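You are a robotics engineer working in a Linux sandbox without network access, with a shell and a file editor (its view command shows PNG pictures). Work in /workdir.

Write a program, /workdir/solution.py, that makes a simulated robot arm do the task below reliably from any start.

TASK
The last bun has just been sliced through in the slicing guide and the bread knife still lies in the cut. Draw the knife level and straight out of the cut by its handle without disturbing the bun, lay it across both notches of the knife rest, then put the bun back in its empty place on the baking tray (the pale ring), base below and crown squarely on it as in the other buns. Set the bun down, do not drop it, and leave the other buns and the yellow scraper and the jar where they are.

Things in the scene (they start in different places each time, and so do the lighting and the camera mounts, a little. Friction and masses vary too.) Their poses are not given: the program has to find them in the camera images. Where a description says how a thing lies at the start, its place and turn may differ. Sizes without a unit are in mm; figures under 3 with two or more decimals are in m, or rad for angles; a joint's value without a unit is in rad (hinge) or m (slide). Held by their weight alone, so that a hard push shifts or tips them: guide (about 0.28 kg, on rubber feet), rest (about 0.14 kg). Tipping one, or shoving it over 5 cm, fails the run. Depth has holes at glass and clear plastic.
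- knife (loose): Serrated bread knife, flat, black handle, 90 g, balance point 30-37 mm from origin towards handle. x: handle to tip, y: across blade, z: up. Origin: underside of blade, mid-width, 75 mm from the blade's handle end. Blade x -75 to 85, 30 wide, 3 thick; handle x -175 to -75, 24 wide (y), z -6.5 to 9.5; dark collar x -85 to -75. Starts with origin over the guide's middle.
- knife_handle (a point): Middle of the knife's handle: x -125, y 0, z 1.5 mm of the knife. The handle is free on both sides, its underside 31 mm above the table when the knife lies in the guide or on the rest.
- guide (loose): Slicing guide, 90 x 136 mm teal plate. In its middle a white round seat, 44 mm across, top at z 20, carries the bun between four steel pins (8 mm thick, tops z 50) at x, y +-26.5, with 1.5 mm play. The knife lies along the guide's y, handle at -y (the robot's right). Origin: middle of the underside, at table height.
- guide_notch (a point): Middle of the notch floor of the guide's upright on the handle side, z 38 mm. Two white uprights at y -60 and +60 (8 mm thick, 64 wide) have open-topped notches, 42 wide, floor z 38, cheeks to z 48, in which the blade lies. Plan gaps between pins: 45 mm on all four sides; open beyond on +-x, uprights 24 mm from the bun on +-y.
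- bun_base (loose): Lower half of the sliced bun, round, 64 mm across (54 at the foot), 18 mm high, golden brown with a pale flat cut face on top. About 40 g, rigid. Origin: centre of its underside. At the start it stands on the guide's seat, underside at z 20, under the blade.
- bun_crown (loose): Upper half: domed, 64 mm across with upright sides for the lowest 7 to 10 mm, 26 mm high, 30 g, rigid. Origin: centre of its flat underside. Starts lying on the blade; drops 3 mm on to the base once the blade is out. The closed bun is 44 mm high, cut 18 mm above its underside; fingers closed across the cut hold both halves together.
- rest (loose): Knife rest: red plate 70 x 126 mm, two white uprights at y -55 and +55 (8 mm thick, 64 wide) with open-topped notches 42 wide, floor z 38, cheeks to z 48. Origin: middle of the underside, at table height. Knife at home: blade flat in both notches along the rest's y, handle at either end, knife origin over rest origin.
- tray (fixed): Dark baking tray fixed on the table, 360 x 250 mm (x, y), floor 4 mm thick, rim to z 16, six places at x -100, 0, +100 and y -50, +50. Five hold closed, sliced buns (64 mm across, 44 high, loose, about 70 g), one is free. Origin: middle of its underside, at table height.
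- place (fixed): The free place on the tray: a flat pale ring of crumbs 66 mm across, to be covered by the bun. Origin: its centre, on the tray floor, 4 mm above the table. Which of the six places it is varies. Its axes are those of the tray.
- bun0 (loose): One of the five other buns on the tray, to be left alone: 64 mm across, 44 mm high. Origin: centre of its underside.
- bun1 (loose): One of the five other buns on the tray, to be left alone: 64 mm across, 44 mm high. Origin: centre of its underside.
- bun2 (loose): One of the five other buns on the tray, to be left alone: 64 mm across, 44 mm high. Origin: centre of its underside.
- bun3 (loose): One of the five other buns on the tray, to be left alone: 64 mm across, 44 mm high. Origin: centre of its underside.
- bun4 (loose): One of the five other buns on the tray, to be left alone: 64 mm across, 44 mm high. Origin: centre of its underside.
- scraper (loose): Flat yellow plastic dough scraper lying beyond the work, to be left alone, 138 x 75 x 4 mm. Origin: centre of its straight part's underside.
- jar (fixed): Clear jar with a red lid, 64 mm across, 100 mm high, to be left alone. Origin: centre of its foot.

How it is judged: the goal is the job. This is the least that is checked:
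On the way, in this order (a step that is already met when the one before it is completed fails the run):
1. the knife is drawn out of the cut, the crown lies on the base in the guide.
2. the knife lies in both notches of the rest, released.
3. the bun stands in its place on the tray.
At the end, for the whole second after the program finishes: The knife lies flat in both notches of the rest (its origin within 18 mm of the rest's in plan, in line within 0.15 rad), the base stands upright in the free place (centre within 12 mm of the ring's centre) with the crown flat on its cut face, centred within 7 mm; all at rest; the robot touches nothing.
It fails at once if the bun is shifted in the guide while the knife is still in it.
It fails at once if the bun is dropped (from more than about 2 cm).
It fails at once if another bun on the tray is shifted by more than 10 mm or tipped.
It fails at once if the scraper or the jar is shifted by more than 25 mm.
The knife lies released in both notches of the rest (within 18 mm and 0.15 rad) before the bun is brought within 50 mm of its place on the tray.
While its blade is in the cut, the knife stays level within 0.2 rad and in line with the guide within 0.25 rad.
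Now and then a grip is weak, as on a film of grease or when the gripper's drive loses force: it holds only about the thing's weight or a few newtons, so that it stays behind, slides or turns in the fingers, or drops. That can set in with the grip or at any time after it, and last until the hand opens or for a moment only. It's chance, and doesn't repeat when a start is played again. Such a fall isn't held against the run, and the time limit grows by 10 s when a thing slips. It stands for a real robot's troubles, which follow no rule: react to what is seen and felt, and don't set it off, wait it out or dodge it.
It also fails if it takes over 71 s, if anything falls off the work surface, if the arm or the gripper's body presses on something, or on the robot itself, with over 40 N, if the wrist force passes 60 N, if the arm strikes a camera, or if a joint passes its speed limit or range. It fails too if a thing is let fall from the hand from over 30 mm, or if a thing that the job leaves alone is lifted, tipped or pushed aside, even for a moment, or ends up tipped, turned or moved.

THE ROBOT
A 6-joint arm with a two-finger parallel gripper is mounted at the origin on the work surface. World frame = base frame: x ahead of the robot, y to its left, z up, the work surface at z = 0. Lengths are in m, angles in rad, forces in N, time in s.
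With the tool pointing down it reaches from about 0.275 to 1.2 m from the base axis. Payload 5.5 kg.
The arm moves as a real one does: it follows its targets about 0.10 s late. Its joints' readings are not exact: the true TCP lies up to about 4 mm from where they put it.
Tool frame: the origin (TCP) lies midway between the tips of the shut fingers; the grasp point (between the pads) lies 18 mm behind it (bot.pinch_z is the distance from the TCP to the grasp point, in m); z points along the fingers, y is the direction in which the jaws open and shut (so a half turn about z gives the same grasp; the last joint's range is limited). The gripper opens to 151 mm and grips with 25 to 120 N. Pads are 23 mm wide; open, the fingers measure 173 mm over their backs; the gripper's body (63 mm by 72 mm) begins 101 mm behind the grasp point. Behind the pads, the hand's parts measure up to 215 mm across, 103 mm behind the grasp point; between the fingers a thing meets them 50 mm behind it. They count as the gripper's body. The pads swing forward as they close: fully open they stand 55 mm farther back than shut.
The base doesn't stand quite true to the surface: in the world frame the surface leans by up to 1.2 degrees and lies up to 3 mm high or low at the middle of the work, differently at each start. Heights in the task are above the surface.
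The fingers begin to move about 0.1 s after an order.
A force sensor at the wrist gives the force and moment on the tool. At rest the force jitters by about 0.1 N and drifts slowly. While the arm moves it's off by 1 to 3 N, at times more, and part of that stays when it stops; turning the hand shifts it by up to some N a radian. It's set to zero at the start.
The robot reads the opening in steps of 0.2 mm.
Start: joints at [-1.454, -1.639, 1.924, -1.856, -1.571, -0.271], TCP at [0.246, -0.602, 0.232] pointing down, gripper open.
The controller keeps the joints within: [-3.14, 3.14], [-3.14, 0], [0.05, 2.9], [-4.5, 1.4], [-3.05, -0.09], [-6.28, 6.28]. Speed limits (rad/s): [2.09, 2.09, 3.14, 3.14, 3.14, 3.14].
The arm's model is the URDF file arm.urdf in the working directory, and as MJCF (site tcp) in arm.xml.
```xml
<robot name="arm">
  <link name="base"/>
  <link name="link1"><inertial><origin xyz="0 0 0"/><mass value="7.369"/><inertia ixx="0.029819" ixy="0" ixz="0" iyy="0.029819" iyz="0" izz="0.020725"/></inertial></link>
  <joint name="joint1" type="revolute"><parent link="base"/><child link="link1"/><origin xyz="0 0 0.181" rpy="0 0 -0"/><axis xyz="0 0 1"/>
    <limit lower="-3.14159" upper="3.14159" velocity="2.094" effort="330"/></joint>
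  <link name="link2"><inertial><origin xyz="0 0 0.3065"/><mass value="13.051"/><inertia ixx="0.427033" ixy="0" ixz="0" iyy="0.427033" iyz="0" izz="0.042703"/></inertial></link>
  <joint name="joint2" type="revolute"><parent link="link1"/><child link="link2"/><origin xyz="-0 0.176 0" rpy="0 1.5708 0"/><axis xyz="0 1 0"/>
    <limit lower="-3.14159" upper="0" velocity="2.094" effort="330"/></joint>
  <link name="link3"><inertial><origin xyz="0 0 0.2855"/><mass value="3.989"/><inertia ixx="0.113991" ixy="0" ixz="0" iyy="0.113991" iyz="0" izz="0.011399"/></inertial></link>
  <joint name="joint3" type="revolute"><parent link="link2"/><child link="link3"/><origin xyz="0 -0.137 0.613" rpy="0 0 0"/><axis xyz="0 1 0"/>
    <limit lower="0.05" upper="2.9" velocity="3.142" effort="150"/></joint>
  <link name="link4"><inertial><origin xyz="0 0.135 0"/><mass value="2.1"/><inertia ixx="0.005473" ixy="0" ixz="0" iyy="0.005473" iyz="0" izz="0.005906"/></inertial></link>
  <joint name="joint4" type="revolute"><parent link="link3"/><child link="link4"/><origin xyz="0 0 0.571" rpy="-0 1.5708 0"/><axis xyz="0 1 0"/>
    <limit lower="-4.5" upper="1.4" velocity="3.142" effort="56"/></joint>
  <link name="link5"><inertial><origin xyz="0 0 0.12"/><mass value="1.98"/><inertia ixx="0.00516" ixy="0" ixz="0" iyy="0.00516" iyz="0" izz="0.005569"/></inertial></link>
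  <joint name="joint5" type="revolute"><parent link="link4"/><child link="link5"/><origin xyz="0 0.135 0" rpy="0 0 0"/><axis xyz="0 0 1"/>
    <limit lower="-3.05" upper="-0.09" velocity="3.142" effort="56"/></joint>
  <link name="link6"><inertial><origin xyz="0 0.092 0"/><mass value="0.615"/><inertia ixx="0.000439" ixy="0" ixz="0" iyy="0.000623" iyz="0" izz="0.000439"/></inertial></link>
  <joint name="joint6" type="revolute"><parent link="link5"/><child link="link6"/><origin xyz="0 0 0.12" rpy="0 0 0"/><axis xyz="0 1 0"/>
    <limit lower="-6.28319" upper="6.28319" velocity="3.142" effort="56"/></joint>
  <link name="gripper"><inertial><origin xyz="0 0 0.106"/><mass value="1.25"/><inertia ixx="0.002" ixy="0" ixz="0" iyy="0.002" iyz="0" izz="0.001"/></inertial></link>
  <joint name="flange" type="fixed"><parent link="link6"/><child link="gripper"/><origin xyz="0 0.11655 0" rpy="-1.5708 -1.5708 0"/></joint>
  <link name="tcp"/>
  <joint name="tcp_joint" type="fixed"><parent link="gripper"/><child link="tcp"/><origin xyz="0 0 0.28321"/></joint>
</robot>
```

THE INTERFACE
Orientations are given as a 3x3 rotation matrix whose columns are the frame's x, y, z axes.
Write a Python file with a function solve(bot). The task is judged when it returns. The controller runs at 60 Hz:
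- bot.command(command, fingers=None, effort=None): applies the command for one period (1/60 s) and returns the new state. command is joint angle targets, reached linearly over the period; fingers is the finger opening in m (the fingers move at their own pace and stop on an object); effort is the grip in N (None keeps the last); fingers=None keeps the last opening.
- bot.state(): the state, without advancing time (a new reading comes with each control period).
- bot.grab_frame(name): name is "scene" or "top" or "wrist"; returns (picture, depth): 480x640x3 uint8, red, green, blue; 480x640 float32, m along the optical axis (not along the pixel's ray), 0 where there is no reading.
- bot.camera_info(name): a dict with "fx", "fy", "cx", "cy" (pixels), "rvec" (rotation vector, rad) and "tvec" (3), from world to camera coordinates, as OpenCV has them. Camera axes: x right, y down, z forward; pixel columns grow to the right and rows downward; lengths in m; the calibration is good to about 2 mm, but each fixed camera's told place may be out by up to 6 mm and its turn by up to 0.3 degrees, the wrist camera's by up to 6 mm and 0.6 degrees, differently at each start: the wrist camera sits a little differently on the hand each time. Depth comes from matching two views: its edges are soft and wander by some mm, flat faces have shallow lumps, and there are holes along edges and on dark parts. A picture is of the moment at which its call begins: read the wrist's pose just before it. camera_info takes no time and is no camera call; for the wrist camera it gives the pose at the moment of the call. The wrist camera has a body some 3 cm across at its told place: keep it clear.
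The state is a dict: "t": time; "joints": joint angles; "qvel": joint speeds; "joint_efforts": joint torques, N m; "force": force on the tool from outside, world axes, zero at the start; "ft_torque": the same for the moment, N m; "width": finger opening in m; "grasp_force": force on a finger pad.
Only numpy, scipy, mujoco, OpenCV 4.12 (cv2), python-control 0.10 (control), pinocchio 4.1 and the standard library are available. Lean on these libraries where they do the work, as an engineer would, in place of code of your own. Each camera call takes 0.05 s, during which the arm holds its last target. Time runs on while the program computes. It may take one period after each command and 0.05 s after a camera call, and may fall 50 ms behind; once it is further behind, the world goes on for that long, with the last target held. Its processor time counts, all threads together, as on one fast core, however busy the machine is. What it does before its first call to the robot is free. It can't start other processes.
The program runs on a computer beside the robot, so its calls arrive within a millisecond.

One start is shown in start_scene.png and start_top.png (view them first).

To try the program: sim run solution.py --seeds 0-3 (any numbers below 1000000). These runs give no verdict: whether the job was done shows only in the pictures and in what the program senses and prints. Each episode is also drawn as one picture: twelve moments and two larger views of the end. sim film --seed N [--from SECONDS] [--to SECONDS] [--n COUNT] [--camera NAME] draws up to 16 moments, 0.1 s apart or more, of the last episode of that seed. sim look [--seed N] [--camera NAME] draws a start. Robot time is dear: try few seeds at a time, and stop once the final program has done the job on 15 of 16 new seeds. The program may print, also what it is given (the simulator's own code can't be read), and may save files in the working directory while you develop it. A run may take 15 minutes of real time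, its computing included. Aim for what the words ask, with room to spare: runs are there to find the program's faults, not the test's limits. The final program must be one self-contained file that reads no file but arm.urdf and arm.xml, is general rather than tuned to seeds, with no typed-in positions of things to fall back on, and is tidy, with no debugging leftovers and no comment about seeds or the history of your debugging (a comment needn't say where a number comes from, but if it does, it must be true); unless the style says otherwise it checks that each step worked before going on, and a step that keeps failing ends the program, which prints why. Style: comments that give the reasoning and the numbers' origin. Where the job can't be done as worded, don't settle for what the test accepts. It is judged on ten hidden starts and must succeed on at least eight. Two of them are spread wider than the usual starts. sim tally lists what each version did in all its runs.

```bash
cd /workdir; ls -la; cat arm.xml; sim --help; nproc
```

View /workdir/start_scene.png

View /workdir/start_top.png

```text
total 772
drwxr-xr-x  3 agent agent   4096 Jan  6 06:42 .
drwxr-xr-x 23 root  root    4096 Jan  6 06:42 ..
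-rw-r--r--  1 agent agent   2863 Jan  1  1970 arm.urdf
-rw-r--r--  1 agent agent   1917 Jan  1  1970 arm.xml
drwxr-xr-x  2 agent agent   4096 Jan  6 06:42 pics
-rw-r--r--  1 agent agent 385182 Jan  1  1970 start_scene.png
-rw-r--r--  1 agent agent 377799 Jan  1  1970 start_top.png
<mujoco model="arm">
  <compiler angle="radian" eulerseq="XYZ"/>
  <worldbody>
    <body name="link1" pos="0 0 0.181" euler="0 0 -0">
      <joint name="joint1" axis="0 0 1" range="-3.14159 3.14159" armature="7.42"/>
      <inertial pos="0 0 0" mass="7.369" fullinertia="0.029819 0.029819 0.020725 0 0 0"/>
      <body name="link2" pos="-0 0.176 0" euler="0 1.5708 0">
        <joint name="joint2" axis="0 1 0" range="-3.14159 0" armature="7.43"/>
        <inertial pos="0 0 0.3065" mass="13.051" fullinertia="0.427033 0.427033 0.042703 0 0 0"/>
        <body name="link3" pos="0 -0.137 0.613" euler="0 0 0">
          <joint name="joint3" axis="0 1 0" range="0.05 2.9" armature="2.79"/>
          <inertial pos="0 0 0.2855" mass="3.989" fullinertia="0.113991 0.113991 0.011399 0 0 0"/>
          <body name="link4" pos="0 0 0.571" euler="-0 1.5708 0">
            <joint name="joint4" axis="0 1 0" range="-4.5 1.4" armature="0.85"/>
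            <inertial pos="0 0.135 0" mass="2.1" fullinertia="0.005473 0.005473 0.005906 0 0 0"/>
            <body name="link5" pos="0 0.135 0" euler="0 0 0">
              <joint name="joint5" axis="0 0 1" range="-3.05 -0.09" armature="0.842"/>
              <inertial pos="0 0 0.12" mass="1.98" fullinertia="0.00516 0.00516 0.005569 0 0 0"/>
              <body name="link6" pos="0 0 0.12" euler="0 0 0">
                <joint name="joint6" axis="0 1 0" range="-6.28319 6.28319" armature="0.833"/>
                <inertial pos="0 0.092 0" mass="0.615" fullinertia="0.000439 0.000623 0.000439 0 0 0"/>
                <body name="gripper" pos="0 0.11655 0" euler="-1.5708 -1.5708 0">
                  <inertial pos="0 0 0.106" mass="1.25" diaginertia="0.002 0.002 0.001"/>
                  <site name="tcp" pos="0 0 0.28321"/>
                </body>
              </body>
            </body>
          </body>
        </body>
      </body>
    </body>
  </worldbody>
</mujoco>usage: sim [-h] {run,look,film,tally} ...

positional arguments:
  {run,look,film,tally}

options:
  -h, --help            show this help message and exit
4
```

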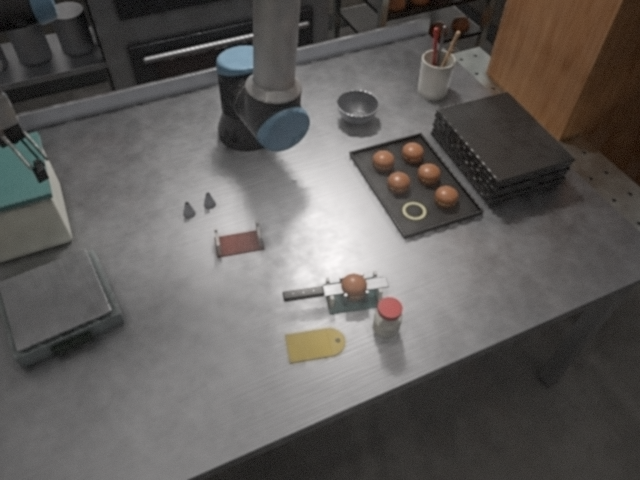

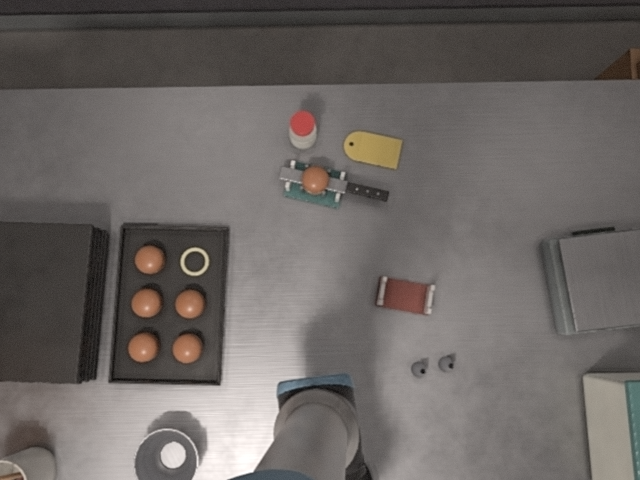

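```bash
cd /workdir; for c in run look film tally; do sim $c --help; done; sim tally; ls pics; python -V; python -c "import matplotlib; print(matplotlib.__version__)"
```

```bash
cd /workdir; for s in 1 2 3 4 5 6; do sim look --seed $s --camera top; done; sim look --seed 1 --camera wrist; ls pics
```

```text
usage: sim run [-h] [--seeds SEEDS] [--film] program

positional arguments:
  program

options:
  -h, --help     show this help message and exit
  --seeds SEEDS
  --film
usage: sim look [-h] [--seed SEED] [--camera CAMERA]

options:
  -h, --help       show this help message and exit
  --seed SEED
  --camera CAMERA
usage: sim film [-h] [--seed SEED] [--from START] [--to STOP] [--n N]
                [--camera CAMERA]

options:
  -h, --help       show this help message and exit
  --seed SEED
  --from START
  --to STOP
  --n N
  --camera CAMERA
usage: sim tally [-h] [program]

positional arguments:
  program

options:
  -h, --help  show this help message and exit
no runs yet
Python 3.13.15
3.11.2
```

```text
picture: /workdir/pics/look_1.png
picture: /workdir/pics/look_2.png
picture: /workdir/pics/look_3.png
picture: /workdir/pics/look_4.png
picture: /workdir/pics/look_5.png
picture: /workdir/pics/look_6.png
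picture: /workdir/pics/look_7.png
look_1.png
look_2.png
look_3.png
look_4.png
look_5.png
look_6.png
look_7.png
```

```bash
cd /workdir; python -c "
import cv2,numpy as np
I=[cv2.imread(f'pics/look_{i}.png') for i in range(1,8)]
print([i.shape for i in I])
cv2.imwrite('m.png',np.vstack([np.hstack(I[0:3]),np.hstack(I[3:6])]))"
```

View /workdir/m.png

View /workdir/pics/look_7.png

```text
[(480, 640, 3), (480, 640, 3), (480, 640, 3), (480, 640, 3), (480, 640, 3), (480, 640, 3), (480, 640, 3)]
```

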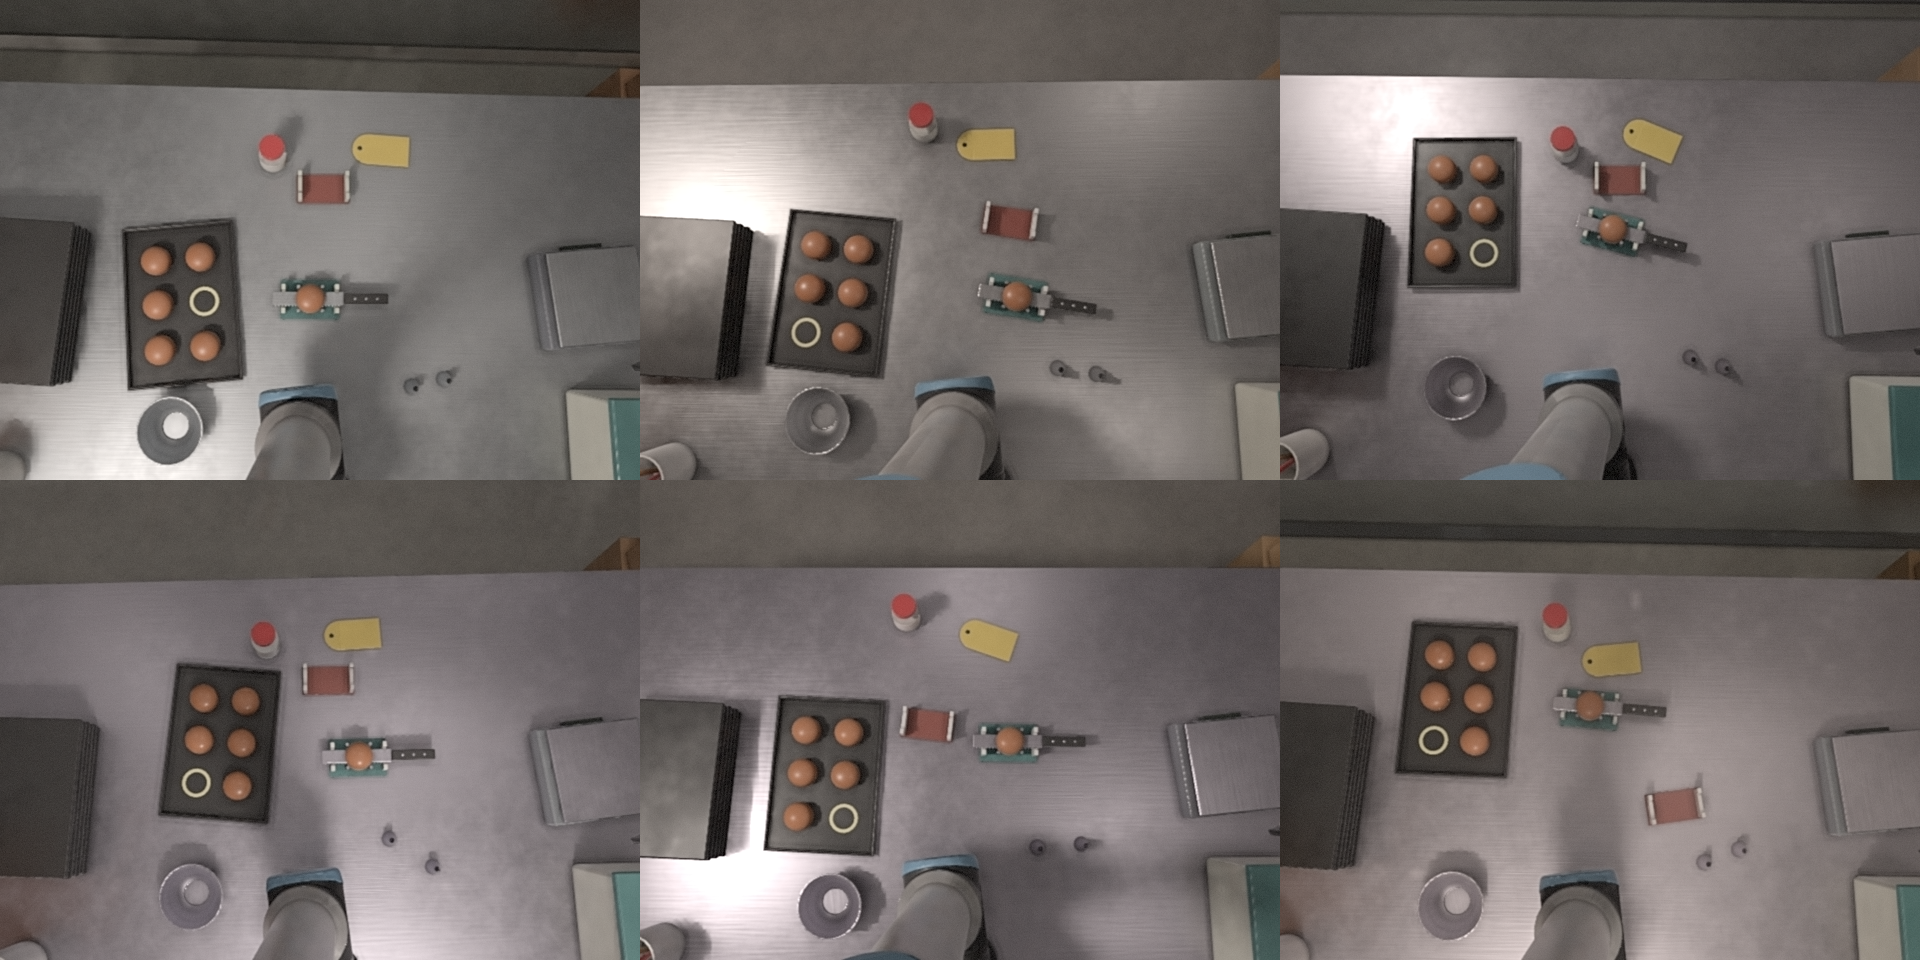

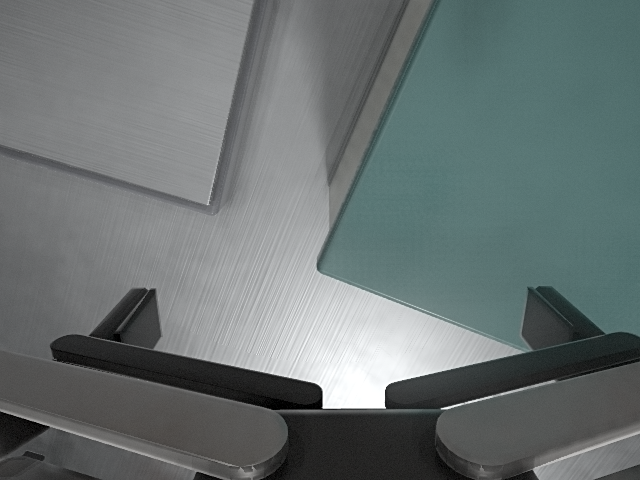

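```bash
cd /workdir; mkdir -p d; cat > probe0.py <<'E'
import numpy as np, pickle, mujoco
def solve(bot):
    m=mujoco.MjModel.from_xml_path('arm.xml'); d=mujoco.MjData(m)
    s=bot.state(); print(s, bot.pinch_z, [a for a in dir(bot) if a[0]!='_'])
    out={}
    d.qpos[:]=s['joints']; mujoco.mj_kinematics(m,d)
    p=d.site_xpos[0].copy(); R=d.site_xmat[0].reshape(3,3).copy(); print(p,R)
    import cv2
    for n in ('top','scene','wrist'):
        i=bot.camera_info(n); out[n]=(i,)+tuple(bot.grab_frame(n))
        Rc=cv2.Rodrigues(np.array(i['rvec']))[0]; c=-Rc.T@np.array(i['tvec']); print(n,i,c,Rc.T)
    print('cam in tool',R.T@(c-p),R.T@Rc.T)
    q=np.array(s['joints'])
    for w in (0.1,0.064,0.024,0.0):
        for k in range(50):
            s=bot.command(q,fingers=w)
            if k%5==0: print(round(s['t'],2),s['width'],s['grasp_force'],np.round(s['force'],2))
        out[w]=(bot.camera_info('wrist'),)+tuple(bot.grab_frame('wrist'))+(s,)
    pickle.dump(out,open('d/p0.pkl','wb'))
E
time sim run probe0.py --seeds 1; ls pics
```

```text
seed 1: ran (4.98 s)
  peaks (forces smoothed over 0.04 s; joint_speed as a share of its limit): {'wrist_N': 0.28, 'joint_speed': 0.0}
  printed:
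    {'t': 0.0, 'joints': array([-1.45399734, -1.6386928 ,  1.92420268, -1.8563104 , -1.57079625,
           -0.27099238]), 'qvel': array([-3.07522216e-05,  1.72340752e-04, -3.37228740e-05, -4.69549631e-04,
            1.53808409e-03,  4.31771051e-04]), 'joint_efforts': array([  0.72145392, -40.62415199, -47.10859894,  -4.55053049,
             0.09677131,   0.05106998]), 'force': array([0., 0., 0.]), 'ft_torque': array([0.0070227 , 0.00468153, 0.00264623]), 'grasp_force': 0.0, 'width': 0.150728} 0.018 ['PlanningError', 'camera_info', 'command', 'grab_frame', 'pinch_z', 'state']
    [ 0.24579817 -0.60175313  0.23200508] [[ 3.78148100e-01 -9.25745113e-01 -3.69380526e-06]
     [-9.25745113e-01 -3.78148100e-01  1.75143472e-06]
     [-3.01818757e-06  2.75722046e-06 -1.00000000e+00]]
    top {'fx': 509.1317893995801, 'fy': 509.1317893995801, 'cx': 313.65210487556, 'cy': 242.5425525353404, 'rvec': array([ 2.17623399, -2.14036344,  0.18477727]), 'tvec': array([-0.00593647,  0.55854653,  1.11408594])} [0.39196316 0.03222149 1.1825919 ] [[ 0.01463075 -0.98942564  0.14430121]
     [-0.99951737 -0.01842742 -0.02500931]
     [ 0.02740395 -0.14386566 -0.98921772]]
    scene {'fx': 556.044021705055, 'fy': 556.044021705055, 'cx': 317.6442926622728, 'cy': 242.38070094911544, 'rvec': array([ 2.18507896,  1.26615029, -0.47199665]), 'tvec': array([-0.28401654, -0.35641909,  1.75398823])} [ 1.35159972 -0.40867279  1.13593108] [[ 0.49083471  0.67197079 -0.55455978]
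     [ 0.87100835 -0.39353381  0.29406731]
     [-0.02063338 -0.62736464 -0.77845223]]
    wrist {'fx': 451.54265837618783, 'fy': 451.54265837618783, 'cx': 320.3607270458827, 'cy': 236.45877160068534, 'rvec': array([-0.58591189,  2.9796264 ,  0.50181704]), 'tvec': array([0.01284071, 0.54929821, 0.67237108])} [ 0.29157646 -0.67937603  0.45542031] [[-9.25568022e-01 -3.57816658e-01 -1.23657094e-01]
     [-3.78581173e-01  8.74487240e-01  3.03229885e-01]
     [-3.64153159e-04  3.27474132e-01 -9.44860074e-01]]
    cam in tool [ 0.08916932 -0.01302546 -0.22341554] [[ 4.67883712e-04 -9.44860966e-01 -3.27471427e-01]
     [ 9.99999823e-01  5.62237304e-04 -1.93459483e-04]
     [ 3.66908967e-04 -3.27471279e-01  9.44861062e-01]]
    0.17 0.150728 0.0 [-0.03  0.16 -0.08]
    0.25 0.150728 0.0 [-0.06 -0.01 -0.32]
    0.33 0.14276 0.0 [ 0.08 -0.1  -0.15]
    0.42 0.13197 0.0 [ 0.29  0.35 -0.23]
    0.5 0.11869 0.0 [0.18 0.02 0.18]
    0.58 0.103252 0.0 [-0.02  0.09 -0.09]
    0.67 0.09993199999999999 0.0 [-0.1   0.2   0.03]
    0.75 0.09993199999999999 0.0 [ 0.04  0.39 -0.16]
    0.83 0.09993199999999999 0.0 [0.01 0.17 0.15]
    0.92 0.09993199999999999 0.0 [ 0.09 -0.07  0.05]
    1.05 0.09993199999999999 0.0 [ 0.12 -0.01 -0.08]
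    1.13 0.09993199999999999 0.0 [-0.01  0.02  0.03]
    1.22 0.088312 0.0 [ 0.01 -0.08 -0.3 ]
    1.3 0.075032 0.0 [ 0.03 -0.15 -0.18]
    1.38 0.064242 0.0 [ 0.05  0.2  -0.08]
    1.47 0.064076 0.0 [0.15 0.23 0.05]
    1.55 0.064076 0.0 [ 0.23 -0.04  0.1 ]
    1.63 0.064076 0.0 [0.04 0.36 0.07]
    1.72 0.064076 0.0 [0.09 0.09 0.13]
    1.8 0.064076 0.0 [ 0.05 -0.07  0.25]
    1.93 0.064076 0.0 [ 0.07 -0.09 -0.18]
    2.02 0.064076 0.0 [0.05 0.21 0.17]
    2.1 0.052289999999999996 0.0 [0.13 0.1  0.33]
    2.18 0.039009999999999996 0.0 [-0.04  0.23 -0.25]
    2.27 0.02573 0.0 [ 0.07 -0.05  0.08]
    2.35 0.02407 0.0 [ 0.05  0.03 -0.01]
    2.43 0.02407 0.0 [-0.15  0.11 -0.  ]
    2.52 0.02407 0.0 [-0.1  -0.05 -0.02]
    2.6 0.02407 0.0 [ 0.02 -0.02 -0.22]
    2.68 0.02407 0.0 [0.24 0.11 0.1 ]
    2.82 0.02407 0.0 [-0.14 -0.01  0.14]
    2.9 0.02407 0.0 [ 0.01  0.07 -0.14]
    2.98 0.012284 0.0 [-0.1   0.22 -0.05]
    3.07 0.000498 0.0 [-0.16 -0.03  0.16]
    3.15 0.0 0.0 [0.1  0.09 0.08]
    3.23 0.0 0.0 [ 0.14  0.13 -0.02]
    3.32 0.0 0.0 [-0.05  0.28  0.03]
    3.4 0.0 0.0 [-0.    0.15  0.32]
    3.48 0.0 0.0 [0.07 0.25 0.06]
    3.57 0.0 0.0 [-0.04  0.04 -0.17]
seed 1 drawn, picture: /workdir/pics/film_1_1.png
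1 run
film_1_1.png
look_1.png
look_2.png
look_3.png
look_4.png
look_5.png
look_6.png
look_7.png

real	0m6.350s
user	0m0.018s
sys	0m0.007s
```

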